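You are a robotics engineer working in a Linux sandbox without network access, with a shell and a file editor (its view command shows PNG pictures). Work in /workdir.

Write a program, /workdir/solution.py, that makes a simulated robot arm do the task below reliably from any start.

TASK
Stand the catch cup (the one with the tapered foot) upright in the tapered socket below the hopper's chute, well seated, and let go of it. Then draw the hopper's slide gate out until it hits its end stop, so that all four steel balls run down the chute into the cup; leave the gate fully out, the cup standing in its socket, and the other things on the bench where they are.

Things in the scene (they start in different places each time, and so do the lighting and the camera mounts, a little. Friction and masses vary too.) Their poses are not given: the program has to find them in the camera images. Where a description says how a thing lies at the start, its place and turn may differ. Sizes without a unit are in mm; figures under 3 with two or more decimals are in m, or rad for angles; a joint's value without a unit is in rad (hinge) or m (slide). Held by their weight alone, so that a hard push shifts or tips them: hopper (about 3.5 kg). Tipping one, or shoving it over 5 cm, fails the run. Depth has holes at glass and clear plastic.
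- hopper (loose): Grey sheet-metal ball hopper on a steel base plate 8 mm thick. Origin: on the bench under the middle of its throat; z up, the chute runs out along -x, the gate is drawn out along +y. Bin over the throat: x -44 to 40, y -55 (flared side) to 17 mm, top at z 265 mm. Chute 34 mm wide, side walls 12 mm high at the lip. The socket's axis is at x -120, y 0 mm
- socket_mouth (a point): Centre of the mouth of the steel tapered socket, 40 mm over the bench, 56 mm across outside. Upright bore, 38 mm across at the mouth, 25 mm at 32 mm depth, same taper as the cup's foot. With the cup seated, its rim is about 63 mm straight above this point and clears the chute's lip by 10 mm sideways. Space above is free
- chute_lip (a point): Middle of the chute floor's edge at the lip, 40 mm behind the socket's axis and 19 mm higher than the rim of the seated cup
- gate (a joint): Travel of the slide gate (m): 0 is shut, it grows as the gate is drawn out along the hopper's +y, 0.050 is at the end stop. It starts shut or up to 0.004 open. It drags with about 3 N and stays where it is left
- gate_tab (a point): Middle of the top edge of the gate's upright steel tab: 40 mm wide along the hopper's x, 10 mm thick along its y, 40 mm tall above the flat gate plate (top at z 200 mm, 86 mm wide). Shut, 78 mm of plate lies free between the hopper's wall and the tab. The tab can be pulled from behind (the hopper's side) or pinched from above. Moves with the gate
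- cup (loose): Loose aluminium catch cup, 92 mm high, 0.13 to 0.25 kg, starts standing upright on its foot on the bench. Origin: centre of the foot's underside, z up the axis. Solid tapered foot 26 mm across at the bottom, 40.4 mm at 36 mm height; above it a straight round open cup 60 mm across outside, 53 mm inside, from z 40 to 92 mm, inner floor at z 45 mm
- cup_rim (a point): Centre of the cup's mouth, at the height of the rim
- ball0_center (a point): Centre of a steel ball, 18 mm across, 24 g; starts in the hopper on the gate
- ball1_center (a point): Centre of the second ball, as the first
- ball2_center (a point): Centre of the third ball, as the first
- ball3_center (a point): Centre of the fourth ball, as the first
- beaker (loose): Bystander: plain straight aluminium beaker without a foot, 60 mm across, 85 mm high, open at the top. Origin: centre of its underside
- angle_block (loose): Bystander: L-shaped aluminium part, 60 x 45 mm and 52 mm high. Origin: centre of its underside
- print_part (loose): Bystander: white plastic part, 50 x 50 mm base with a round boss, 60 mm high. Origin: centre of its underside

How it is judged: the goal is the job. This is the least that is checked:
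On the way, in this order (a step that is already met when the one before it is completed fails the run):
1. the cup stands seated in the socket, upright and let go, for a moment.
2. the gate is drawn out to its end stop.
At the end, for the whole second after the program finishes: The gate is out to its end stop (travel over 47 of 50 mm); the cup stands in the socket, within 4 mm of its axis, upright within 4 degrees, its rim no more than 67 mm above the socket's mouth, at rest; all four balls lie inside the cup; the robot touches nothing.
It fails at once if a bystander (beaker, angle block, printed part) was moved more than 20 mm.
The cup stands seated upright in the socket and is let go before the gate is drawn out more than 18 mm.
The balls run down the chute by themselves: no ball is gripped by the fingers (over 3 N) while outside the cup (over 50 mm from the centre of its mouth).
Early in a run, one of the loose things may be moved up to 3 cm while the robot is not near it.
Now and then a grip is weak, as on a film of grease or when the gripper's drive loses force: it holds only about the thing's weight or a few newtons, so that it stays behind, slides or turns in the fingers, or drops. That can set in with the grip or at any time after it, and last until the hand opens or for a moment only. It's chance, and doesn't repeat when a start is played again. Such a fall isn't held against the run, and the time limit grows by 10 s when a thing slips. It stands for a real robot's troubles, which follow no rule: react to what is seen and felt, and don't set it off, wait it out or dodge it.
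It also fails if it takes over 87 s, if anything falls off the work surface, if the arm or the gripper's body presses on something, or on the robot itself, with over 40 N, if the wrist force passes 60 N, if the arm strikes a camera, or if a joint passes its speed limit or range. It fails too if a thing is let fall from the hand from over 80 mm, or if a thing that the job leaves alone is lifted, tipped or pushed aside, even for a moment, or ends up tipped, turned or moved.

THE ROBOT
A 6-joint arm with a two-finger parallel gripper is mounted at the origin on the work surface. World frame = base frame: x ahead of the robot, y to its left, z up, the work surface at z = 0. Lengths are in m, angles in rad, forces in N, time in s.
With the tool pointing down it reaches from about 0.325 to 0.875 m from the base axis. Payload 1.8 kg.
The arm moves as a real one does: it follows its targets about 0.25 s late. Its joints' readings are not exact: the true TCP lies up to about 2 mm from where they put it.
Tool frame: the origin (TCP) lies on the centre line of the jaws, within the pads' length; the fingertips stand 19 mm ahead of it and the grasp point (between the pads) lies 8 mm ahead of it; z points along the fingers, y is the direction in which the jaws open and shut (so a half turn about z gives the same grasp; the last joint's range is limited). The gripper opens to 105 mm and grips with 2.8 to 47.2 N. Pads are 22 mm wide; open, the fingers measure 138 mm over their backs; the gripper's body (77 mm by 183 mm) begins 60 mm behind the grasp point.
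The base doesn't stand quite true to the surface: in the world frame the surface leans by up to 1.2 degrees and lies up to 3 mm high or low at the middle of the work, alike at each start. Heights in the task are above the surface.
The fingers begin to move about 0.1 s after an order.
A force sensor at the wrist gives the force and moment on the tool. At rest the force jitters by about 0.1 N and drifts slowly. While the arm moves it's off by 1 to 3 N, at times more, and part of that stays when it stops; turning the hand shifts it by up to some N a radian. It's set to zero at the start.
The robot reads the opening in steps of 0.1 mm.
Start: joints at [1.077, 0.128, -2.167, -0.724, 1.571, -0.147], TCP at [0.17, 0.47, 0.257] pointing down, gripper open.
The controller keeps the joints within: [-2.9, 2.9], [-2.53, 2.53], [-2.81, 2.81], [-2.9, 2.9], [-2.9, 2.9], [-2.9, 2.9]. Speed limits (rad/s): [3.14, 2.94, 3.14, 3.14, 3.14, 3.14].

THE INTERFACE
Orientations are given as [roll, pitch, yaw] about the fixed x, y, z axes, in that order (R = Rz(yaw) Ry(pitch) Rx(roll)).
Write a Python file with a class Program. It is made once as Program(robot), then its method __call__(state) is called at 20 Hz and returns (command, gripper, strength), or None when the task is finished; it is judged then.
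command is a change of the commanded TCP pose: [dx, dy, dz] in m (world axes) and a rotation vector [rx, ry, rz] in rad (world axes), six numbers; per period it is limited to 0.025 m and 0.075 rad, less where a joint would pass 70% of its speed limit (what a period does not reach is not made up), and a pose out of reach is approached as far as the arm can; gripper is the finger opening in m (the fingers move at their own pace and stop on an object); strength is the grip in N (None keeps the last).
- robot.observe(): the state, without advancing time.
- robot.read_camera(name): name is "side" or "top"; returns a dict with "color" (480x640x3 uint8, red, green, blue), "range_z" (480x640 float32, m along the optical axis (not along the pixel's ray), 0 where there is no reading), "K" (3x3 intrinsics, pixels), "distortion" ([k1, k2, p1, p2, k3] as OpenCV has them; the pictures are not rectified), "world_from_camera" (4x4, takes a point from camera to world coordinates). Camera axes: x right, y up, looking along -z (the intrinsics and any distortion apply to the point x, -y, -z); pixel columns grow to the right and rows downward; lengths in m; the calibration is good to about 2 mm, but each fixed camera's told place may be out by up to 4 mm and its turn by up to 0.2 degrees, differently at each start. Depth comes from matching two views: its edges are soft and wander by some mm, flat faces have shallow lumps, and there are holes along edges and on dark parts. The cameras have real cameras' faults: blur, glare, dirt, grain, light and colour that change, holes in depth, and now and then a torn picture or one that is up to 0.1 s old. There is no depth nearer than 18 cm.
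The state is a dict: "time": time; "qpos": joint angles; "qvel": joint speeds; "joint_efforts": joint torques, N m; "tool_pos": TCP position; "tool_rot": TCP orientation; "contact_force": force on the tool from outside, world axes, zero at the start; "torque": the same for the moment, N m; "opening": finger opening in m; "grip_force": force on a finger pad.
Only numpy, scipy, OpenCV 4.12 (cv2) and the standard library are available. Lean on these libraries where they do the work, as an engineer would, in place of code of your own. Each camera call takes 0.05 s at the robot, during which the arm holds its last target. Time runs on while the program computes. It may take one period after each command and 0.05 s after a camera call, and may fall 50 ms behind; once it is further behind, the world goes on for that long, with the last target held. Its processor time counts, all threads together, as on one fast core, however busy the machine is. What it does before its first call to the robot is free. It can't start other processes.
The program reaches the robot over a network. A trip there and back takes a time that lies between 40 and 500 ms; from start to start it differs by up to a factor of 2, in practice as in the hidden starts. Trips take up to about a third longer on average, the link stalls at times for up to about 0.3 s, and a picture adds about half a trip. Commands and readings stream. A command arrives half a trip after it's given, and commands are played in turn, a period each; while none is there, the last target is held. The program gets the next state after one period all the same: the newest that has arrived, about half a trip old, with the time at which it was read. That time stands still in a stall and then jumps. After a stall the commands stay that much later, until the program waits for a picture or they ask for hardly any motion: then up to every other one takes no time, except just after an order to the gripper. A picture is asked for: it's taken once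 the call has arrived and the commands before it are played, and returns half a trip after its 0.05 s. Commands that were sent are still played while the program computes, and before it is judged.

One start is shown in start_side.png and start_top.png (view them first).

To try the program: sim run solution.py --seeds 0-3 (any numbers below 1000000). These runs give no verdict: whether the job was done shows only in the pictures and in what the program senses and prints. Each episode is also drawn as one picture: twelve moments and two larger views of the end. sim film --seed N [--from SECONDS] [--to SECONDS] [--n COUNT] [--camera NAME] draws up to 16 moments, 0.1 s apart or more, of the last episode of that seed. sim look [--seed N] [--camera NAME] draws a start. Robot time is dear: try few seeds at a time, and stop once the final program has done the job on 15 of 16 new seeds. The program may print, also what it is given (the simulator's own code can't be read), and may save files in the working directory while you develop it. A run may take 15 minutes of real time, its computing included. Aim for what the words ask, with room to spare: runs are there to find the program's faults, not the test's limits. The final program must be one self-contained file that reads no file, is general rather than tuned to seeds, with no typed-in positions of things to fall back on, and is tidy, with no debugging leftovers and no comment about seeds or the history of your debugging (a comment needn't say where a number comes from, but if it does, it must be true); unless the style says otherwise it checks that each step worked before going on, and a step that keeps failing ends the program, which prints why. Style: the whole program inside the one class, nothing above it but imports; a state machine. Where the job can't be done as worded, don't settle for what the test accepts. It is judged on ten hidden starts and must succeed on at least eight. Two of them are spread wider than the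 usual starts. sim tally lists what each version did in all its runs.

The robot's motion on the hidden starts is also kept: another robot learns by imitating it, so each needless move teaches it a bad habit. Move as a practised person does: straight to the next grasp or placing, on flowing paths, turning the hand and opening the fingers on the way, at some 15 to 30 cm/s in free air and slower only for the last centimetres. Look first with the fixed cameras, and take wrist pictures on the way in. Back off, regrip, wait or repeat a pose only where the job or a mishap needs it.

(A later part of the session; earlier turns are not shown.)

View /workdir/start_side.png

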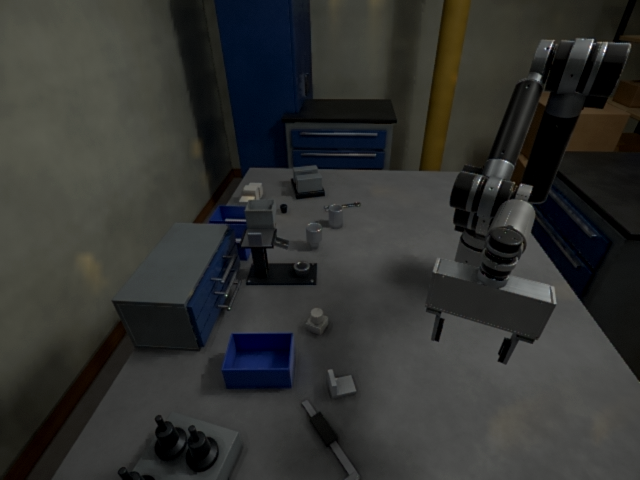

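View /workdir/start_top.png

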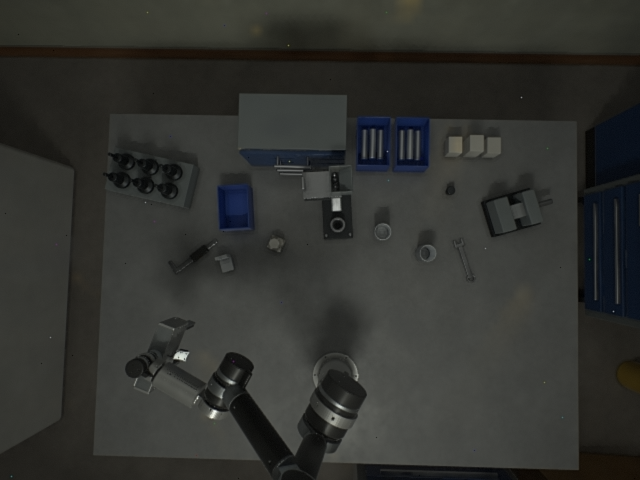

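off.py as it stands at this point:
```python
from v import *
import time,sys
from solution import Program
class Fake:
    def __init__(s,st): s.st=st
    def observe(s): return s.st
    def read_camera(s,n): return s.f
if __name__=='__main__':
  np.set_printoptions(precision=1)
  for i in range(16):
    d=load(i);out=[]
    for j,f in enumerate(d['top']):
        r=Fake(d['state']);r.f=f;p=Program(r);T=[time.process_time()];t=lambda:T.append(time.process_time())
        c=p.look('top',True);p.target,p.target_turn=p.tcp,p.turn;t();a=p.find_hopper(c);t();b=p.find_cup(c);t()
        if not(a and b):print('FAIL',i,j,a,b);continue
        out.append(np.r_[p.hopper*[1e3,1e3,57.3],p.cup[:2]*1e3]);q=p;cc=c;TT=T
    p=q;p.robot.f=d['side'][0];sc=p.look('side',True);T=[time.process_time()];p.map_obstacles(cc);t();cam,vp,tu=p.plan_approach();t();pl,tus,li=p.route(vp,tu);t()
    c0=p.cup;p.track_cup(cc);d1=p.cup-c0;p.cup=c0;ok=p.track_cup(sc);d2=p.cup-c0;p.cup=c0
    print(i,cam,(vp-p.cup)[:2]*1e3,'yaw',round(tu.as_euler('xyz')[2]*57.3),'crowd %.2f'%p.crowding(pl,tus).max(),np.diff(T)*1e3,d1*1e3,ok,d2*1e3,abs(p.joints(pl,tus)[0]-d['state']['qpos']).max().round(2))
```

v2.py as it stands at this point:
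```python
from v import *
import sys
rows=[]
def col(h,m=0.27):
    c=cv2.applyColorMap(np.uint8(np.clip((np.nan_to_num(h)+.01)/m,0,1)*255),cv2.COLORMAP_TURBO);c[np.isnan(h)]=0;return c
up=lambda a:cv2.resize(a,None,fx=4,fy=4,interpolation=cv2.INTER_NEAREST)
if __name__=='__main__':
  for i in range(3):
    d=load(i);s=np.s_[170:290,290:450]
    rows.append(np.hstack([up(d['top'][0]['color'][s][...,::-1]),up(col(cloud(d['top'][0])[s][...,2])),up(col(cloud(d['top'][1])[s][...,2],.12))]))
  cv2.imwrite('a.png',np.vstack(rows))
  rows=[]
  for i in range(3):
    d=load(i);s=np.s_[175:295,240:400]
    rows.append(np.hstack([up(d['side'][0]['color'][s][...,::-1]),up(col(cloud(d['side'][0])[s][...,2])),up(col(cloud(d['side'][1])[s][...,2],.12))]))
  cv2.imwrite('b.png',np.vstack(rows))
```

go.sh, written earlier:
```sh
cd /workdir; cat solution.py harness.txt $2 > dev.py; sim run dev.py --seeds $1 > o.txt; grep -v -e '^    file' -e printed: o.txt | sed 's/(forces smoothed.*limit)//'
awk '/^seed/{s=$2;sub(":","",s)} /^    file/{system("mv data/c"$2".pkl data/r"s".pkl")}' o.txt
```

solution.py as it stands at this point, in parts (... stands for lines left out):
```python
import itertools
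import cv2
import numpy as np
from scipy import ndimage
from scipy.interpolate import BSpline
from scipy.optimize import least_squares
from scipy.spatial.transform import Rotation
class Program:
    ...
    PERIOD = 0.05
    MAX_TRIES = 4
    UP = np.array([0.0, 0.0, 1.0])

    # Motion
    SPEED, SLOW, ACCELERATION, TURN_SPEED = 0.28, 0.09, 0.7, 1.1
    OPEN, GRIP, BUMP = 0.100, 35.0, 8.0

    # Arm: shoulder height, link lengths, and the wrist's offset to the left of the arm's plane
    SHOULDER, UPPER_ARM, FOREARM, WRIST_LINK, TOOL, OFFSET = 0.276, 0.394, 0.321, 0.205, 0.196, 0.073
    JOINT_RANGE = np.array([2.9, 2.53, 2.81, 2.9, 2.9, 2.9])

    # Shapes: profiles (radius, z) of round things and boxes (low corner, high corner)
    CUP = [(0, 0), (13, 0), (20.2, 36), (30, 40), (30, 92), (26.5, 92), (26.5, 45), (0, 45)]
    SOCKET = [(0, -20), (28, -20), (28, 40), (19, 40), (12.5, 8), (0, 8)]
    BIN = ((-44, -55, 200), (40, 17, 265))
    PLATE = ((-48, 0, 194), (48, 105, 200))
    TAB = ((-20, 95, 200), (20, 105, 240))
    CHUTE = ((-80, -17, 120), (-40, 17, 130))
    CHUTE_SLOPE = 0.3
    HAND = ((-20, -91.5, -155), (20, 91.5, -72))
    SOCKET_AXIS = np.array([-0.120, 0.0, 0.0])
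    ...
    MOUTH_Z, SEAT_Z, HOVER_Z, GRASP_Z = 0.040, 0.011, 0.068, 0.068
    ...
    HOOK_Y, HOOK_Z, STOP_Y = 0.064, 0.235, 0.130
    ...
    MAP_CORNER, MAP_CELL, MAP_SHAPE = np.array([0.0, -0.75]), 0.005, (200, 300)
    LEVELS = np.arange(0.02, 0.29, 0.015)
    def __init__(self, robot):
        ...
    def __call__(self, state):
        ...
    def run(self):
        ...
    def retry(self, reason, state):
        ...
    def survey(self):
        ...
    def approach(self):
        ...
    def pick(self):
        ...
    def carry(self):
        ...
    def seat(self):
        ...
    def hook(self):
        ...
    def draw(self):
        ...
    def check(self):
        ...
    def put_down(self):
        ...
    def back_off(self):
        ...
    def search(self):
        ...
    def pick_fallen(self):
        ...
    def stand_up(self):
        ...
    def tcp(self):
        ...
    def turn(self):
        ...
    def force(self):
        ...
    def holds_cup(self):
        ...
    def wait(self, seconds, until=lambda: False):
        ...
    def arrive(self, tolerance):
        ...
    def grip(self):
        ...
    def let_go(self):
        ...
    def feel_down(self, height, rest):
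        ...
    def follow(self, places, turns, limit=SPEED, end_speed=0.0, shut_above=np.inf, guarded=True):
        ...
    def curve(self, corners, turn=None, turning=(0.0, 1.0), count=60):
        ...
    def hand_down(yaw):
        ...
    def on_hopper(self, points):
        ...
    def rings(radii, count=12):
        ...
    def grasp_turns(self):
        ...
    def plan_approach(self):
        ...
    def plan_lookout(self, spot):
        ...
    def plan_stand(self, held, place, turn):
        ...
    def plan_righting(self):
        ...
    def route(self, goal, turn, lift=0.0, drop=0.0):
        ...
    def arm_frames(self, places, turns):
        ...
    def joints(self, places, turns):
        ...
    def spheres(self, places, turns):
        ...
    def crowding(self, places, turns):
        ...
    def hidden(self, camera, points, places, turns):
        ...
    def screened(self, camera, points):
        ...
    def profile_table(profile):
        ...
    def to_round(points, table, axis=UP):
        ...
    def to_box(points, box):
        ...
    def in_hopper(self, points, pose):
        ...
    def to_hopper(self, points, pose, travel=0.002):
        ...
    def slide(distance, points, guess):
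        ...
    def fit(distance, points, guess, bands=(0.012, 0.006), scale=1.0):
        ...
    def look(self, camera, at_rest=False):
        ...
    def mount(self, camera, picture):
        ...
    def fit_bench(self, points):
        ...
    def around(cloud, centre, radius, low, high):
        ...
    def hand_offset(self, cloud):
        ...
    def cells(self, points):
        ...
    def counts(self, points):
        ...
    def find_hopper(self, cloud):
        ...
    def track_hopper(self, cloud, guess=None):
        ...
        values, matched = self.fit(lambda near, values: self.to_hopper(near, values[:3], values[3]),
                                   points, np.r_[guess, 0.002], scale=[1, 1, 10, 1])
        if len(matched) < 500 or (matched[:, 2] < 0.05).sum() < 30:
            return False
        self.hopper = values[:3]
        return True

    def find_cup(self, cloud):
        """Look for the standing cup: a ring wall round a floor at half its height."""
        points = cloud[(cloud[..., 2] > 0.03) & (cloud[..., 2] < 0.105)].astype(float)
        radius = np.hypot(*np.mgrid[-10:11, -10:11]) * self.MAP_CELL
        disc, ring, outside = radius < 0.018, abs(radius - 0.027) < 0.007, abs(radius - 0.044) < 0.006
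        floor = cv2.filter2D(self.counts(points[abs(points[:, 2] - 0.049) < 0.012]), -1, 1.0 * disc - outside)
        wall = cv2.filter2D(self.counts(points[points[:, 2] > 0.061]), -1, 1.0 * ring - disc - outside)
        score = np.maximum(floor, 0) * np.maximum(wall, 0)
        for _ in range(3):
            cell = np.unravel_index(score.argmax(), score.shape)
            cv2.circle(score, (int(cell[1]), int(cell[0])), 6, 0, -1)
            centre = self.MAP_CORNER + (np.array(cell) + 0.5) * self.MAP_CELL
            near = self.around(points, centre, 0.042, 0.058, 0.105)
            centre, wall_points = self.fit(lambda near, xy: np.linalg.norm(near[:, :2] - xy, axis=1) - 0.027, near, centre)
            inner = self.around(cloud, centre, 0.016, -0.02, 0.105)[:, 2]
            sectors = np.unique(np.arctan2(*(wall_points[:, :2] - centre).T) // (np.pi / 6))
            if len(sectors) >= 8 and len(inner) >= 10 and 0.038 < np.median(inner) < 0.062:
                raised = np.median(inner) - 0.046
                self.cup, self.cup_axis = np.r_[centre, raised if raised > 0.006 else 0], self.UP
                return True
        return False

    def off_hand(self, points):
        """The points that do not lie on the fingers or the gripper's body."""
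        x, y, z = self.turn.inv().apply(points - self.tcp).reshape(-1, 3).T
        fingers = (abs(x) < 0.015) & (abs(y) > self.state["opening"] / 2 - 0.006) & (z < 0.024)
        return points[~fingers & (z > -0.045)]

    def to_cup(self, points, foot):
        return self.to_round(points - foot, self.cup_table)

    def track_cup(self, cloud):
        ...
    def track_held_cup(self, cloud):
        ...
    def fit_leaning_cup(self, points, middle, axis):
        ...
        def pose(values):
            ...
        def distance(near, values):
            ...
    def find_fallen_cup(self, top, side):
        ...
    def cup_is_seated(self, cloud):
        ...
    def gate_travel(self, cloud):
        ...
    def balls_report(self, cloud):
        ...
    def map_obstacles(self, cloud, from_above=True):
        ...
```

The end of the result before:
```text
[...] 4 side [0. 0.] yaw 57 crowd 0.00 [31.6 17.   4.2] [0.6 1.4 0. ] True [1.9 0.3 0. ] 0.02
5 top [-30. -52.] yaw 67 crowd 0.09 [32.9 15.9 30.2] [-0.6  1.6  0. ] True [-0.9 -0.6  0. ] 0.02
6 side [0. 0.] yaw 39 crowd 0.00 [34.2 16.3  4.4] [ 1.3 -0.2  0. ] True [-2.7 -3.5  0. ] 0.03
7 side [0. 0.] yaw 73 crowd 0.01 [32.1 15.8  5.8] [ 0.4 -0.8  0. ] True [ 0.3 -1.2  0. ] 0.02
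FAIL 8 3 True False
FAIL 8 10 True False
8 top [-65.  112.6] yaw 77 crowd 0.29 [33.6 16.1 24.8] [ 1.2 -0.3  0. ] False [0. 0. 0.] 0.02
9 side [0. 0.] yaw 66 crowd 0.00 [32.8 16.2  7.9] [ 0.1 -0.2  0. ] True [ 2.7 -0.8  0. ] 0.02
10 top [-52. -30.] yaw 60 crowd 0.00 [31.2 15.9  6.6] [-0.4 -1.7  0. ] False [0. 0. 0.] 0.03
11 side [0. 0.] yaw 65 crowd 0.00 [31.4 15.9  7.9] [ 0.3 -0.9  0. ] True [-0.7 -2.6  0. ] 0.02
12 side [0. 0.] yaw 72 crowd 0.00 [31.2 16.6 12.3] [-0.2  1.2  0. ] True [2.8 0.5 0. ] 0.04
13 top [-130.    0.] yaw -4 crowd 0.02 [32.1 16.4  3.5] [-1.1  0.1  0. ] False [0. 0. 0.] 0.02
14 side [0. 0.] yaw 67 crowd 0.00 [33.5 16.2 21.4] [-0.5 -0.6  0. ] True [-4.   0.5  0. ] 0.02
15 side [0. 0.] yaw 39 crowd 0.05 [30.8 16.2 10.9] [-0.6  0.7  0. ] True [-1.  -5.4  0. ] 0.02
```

```bash
cd /workdir; cat > dbg.py <<'E'
from off import *
from v2 import col
np.set_printoptions(precision=1,linewidth=200)
ims=[]
for i,js in((2,range(4)),(8,(0,3,10))):
  d=load(i)
  for j in js:
    r=Fake(d['state']);r.f=d['top'][j];p=Program(r);c=p.look('top',True);p.find_hopper(c);print(i,j,p.find_cup(c),p.cup*1e3 if p.cup is not None else '')
    ce=np.array([.611,-.2] if i==2 else [.647,-.17]);P=p.around(c,ce,.07,.02,.11)
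    im=np.zeros((280,280,3),np.uint8)
    for q,k in zip(P,col(P[:,2:],.12)[:,0]):cv2.circle(im,(int(140-(q[1]-ce[1])*2e3),int(140-(q[0]-ce[0])*2e3)),2,k.tolist(),-1)
    ims.append(im)
cv2.imwrite('a.png',np.hstack(ims))
E
python3 dbg.py
```

View /workdir/a.png

```text
2 0 True [ 611.2 -201.     0. ]
2 1 True [ 611.  -199.3    0. ]
2 2 True [ 611.8 -200.4    0. ]
2 3 True [660.1 748.7   0. ]
8 0 True [ 646.7 -169.3    0. ]
8 3 False 
8 10 False
```

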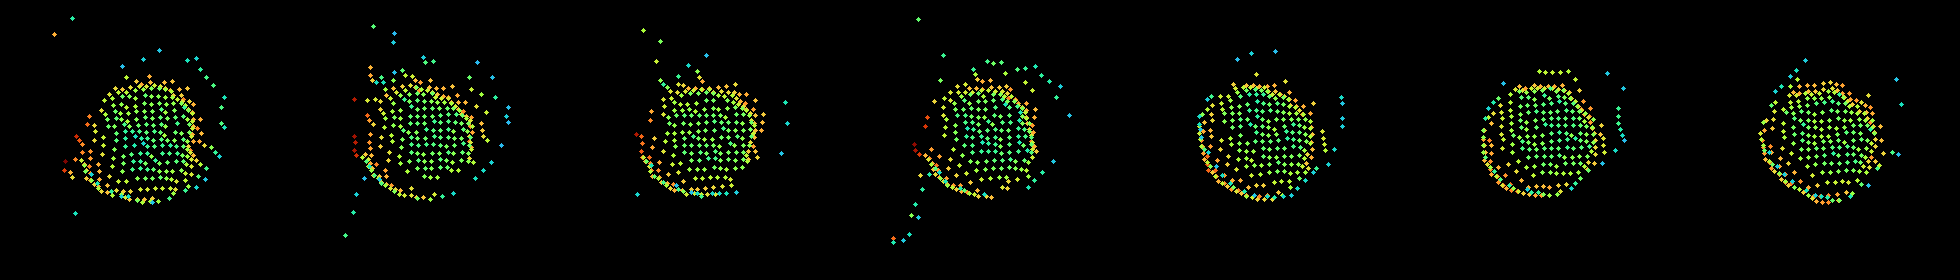

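```bash
cd /workdir; cat > e.py <<'E'
s=open('/workdir/solution.py').read()
def between(a,b,new):
    global s
    i=s.index(a);j=s.index(b,i) if b else len(s);s=s[:i]+new+s[j:];open('/workdir/solution.py','w').write(s)
def rep(a,b):
    global s
    assert s.count(a)==1,(s.count(a),a);s=s.replace(a,b);open('/workdir/solution.py','w').write(s)
E
python3 - <<'E'
from e import *
between('    def find_cup(','    def off_hand','''    def find_cup(self, cloud):
        """Look for the standing cup: a free-standing ring wall round a floor at half its height."""
        points = self.around(cloud, np.zeros(2), self.REACH, 0.03, 0.105)
        radius = np.hypot(*np.mgrid[-10:11, -10:11]) * self.MAP_CELL
        disc, ring, outside = radius < 0.018, abs(radius - 0.027) < 0.007, abs(radius - 0.044) < 0.006
        floor = cv2.filter2D(self.counts(points[abs(points[:, 2] - 0.05) < 0.012]), -1, 1.0 * disc - outside)
        wall = cv2.filter2D(self.counts(points[points[:, 2] > 0.06]), -1, 1.0 * ring - 0.5 * disc - outside)
        score = np.maximum(floor, 0) * np.maximum(wall, 0)
        for _ in range(5):
            cell = np.unravel_index(score.argmax(), score.shape)
            cv2.circle(score, (int(cell[1]), int(cell[0])), 6, 0, -1)
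            centre = self.MAP_CORNER + (np.array(cell) + 0.5) * self.MAP_CELL
            centre, rim = self.fit(lambda near, xy: np.linalg.norm(near[:, :2] - xy, axis=1) - 0.027,
                                   self.around(points, centre, 0.042, 0.058, 0.105), centre)
            inner = self.around(cloud, centre, 0.014, -0.02, 0.105)[:, 2]
            sectors = np.unique(np.arctan2(*(rim[:, :2] - centre).T) // (np.pi / 6))
            clutter = (abs(np.linalg.norm(points[:, :2] - centre, axis=1) - 0.045) < 0.007).sum()
            if len(sectors) < 7 or len(inner) < 10 or clutter > 80:
                continue
            raised = np.median(inner) - 0.046
            if -0.008 < raised < 0.018 and np.percentile(rim[:, 2], 80) > np.median(inner) + 0.016:
                self.cup, self.cup_axis = np.r_[centre, raised if raised > 0.006 else 0], self.UP
                return True
        return False

''')
rep("    JOINT_RANGE =","    REACH = 0.875\n    JOINT_RANGE =")
E
OMP_NUM_THREADS=1 OPENBLAS_NUM_THREADS=1 python3 off.py | grep -e FAIL -e '^[28] '; bash go.sh 0-5
```

```text
2 top [-30. -52.] yaw 79 crowd 0.70 [31.9 15.9 30.1] [-0.9  0.1  0. ] False [0. 0. 0.] 0.02
8 top [-30. -52.] yaw 67 crowd 0.00 [35.5 17.2 12.9] [-0.7 -0.4  0. ] False [0. 0. 0.] 0.02
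seed 0: ran (18.71 s, 0.33 s of it while the program computed)
  peaks : {'wrist_N': 22.2, 'joint_speed': 0.37}
      survey hand [ 3.4 -0.4 -0.4]
      survey hopper True [452.7 -21.9 -14.9]
      survey cup True [ 468.1 -345.5    0. ]
      survey hand [-0.1  0.  -1.3]
      survey hopper True [450.9 -22.8 -13.6]
      trackcup side True [ -1.7 -14.6   0. ] hand at [ -3.5  29.4 159.4]
      approach hopper True [450.9 -22.8 -13. ]
      pick hopper True [450.3 -23.8 -13. ]
      seat hand [-4.6 -0.7 -2.1]
      seat hopper True [454.7 -22.7 -13.2]
      seat held True [ 5.5  0.  73.1]
      felt [0.1 1.5] z 77.6 (84.1) [0.4 1.5 3.6]
      seated True [ 0.5  4.1 -1.4] 292 334
      gate 49.2
      seated True [0.8 4.  2. ] 296 330
    The gate is out and the cup is seated; balls lie in it.
    survey@0.0 approach@0.6 pick@4.4 carry@6.2 seat@8.5 hook@11.5 draw@13.6 check@16.6
seed 1: ran (16.71 s, 0.31 s of it while the program computed)
  peaks : {'wrist_N': 10.43, 'joint_speed': 0.34}
      survey hand [-4.5  2.9  1.2]
      survey hopper True [485.6 -27.9  21.2]
      survey cup True [ 647.3 -207.6    0. ]
      survey hand [ 1.3 -2.5  2. ]
      survey hopper True [480.5 -34.7  21.8]
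      trackcup top True [ 24.1 -12.1   0. ] hand at [-112.9  -14.2  159. ]
      approach hopper True [480.6 -30.3  20.5]
      pick hopper True [480.2 -36.   22.6]
      seat hand [-0.3 -0.9 -2.1]
      seat hopper True [480.1 -32.6  21.1]
      seat held True [-8.4  0.  68.8]
      felt [-0.8 -0.4] z 88.2 (79.8) [-8.9 -5.6  5.3]
      seated True [ 0.7  2.1 -0.4] 279 307
      gate 49.6
      seated True [1.8 3.  1.5] 265 304
    The gate is out and the cup is seated; balls lie in it.
    survey@0.0 approach@0.5 pick@4.1 carry@6.4 seat@8.0 hook@10.0 draw@11.9 check@14.8
seed 2: ran (18.33 s, 0.35 s of it while the program computed)
  peaks : {'wrist_N': 24.9, 'joint_speed': 0.35}
      survey hand [ 3.9 -2.5  1.7]
      survey hopper True [475.1 -62.2 -10.9]
      survey cup True [ 611.1 -200.8    0. ]
      survey hand [5.8 3.4 1. ]
      survey hopper True [475.9 -68.4  -9.6]
      trackcup top True [15.9 11.8  0. ] hand at [-61.8 -49.3 163.2]
      approach hopper True [475.4 -63.1 -10.8]
      pick hopper True [481.5 -58.2  -8.3]
      seat hand [-3.  -0.8  0.5]
      seat hopper True [483.  -60.5  -6. ]
      seat held True [ 1.9  0.  73.8]
      felt [0.4 1.4] z 81.8 (84.8) [3.4 2.4 7.1]
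      seated True [-0.6  4.2 -1.9] 226 263
      gate 51.1
      seated True [ 2.7  4.8 -1.5] 252 282
    The gate is out and the cup is seated; balls lie in it.
    survey@0.0 approach@0.5 pick@4.3 carry@6.4 seat@9.0 hook@11.6 draw@13.5 check@16.2
seed 3: ran (16.7 s, 0.33 s of it while the program computed)
  peaks : {'wrist_N': 19.39, 'joint_speed': 0.35}
      survey hand [-1.  -2.4 -2.6]
      survey hopper True [441.   16.1   4.8]
      survey cup True [ 495.8 -224.4    0. ]
      survey hand [-0.3  1.2 -4.4]
      survey hopper True [436.9  16.4   7.1]
      trackcup side True [18.1 -8.8  0. ] hand at [-30.4  31.  161.9]
      approach hopper True [441.4  13.2   8.9]
      pick hopper True [435.   18.8   5.9]
      seat hand [-1.2 -2.7 -0.5]
      seat hopper True [437.3  20.    6.6]
      seat held True [ 0.8  0.  70.8]
      felt [-0.  -1.4] z 81.3 (81.8) [ 0.7 -4.5  5.2]
      seated True [1.6 1.9 2.9] 319 351
      gate 49.9
      seated True [1.6 1.6 1.6] 306 337
    The gate is out and the cup is seated; balls lie in it.
    survey@0.0 approach@0.5 pick@3.8 carry@5.5 seat@7.5 hook@10.0 draw@11.9 check@14.7
seed 4: ran (17.77 s, 0.37 s of it while the program computed)
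  peaks : {'wrist_N': 27.82, 'joint_speed': 0.35}
      survey hand [-0.9 -3.2 -1.3]
      survey hopper True [496.1   0.3 -13.1]
      survey cup True [ 513.9 -246.5    0. ]
      survey hand [ 1.  -0.7 -1.1]
      survey hopper True [499.9  -4.8 -10.6]
      trackcup side True [20.  -9.2  0. ] hand at [  2.1  30.6 156.5]
      approach hopper True [500.8  -4.7 -10.3]
      pick hopper True [500.   -3.7 -11.1]
      seat hand [-3.5 -0.8  0.2]
      seat hopper True [504.1  -4.7 -10. ]
      seat held True [ 5.   0.  70.6]
      felt [-0.4  1.4] z 80.4 (81.6) [-6.3  6.9 10.7]
      seated True [-2.5  3.8  0.3] 307 341
      gate 49.1
      seated True [-1.1  1.2  0.2] 312 342
    The gate is out and the cup is seated; the arm hides the inside of the cup.
    survey@0.0 approach@0.6 pick@4.2 carry@6.5 seat@8.2 hook@10.9 draw@12.8 check@15.7
seed 5: ran (20.72 s, 0.46 s of it while the program computed)
  peaks : {'wrist_N': 19.41, 'joint_speed': 0.34}
      survey hand [-0.2 -1.2  0. ]
      survey hopper True [436.7 -62.7  -3.3]
      survey cup True [ 670.9 -246.5    0. ]
      survey hand [-1.   1.1 -1.1]
      survey hopper True [438.7 -65.3  -2.8]
    Trying again: the hand bumped into something.
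      search hopper True [452.  -87.2   7.3]
      search cup True [ 644.5 -234.3    0. ]
      trackcup top True [ 1.9 -0.8  0. ] hand at [-19.1 -70.1 159.2]
      approach hopper True [454.4 -88.    7.7]
      pick hopper True [454.2 -89.    7.7]
      seat hand [ 2.9 -1.5 -1.3]
      seat hopper True [453.3 -88.7   8.6]
      seat held True [-0.4  0.  71.2]
      felt [-0.1  0.4] z 80.6 (82.2) [-2.4  4.1  6.2]
      seated True [-0.4  2.3 -1. ] 245 283
      gate 50.8
      seated True [-1.1  5.1 -1.1] 237 279
    The gate is out and the cup is seated; balls lie in it.
    survey@0.0 approach@0.5 back_off@4.2 search@6.1 approach@6.5 pick@7.8 carry@9.7 seat@11.5 hook@14.0 draw@16.0 check@18.8
seed 0 drawn, picture: /workdir/pics/film_25_0.png
seed 1 drawn, picture: /workdir/pics/film_25_1.png
seed 2 drawn, picture: /workdir/pics/film_25_2.png
seed 3 drawn, picture: /workdir/pics/film_25_3.png
seed 4 drawn, picture: /workdir/pics/film_25_4.png
seed 5 drawn, picture: /workdir/pics/film_25_5.png
6 run
```

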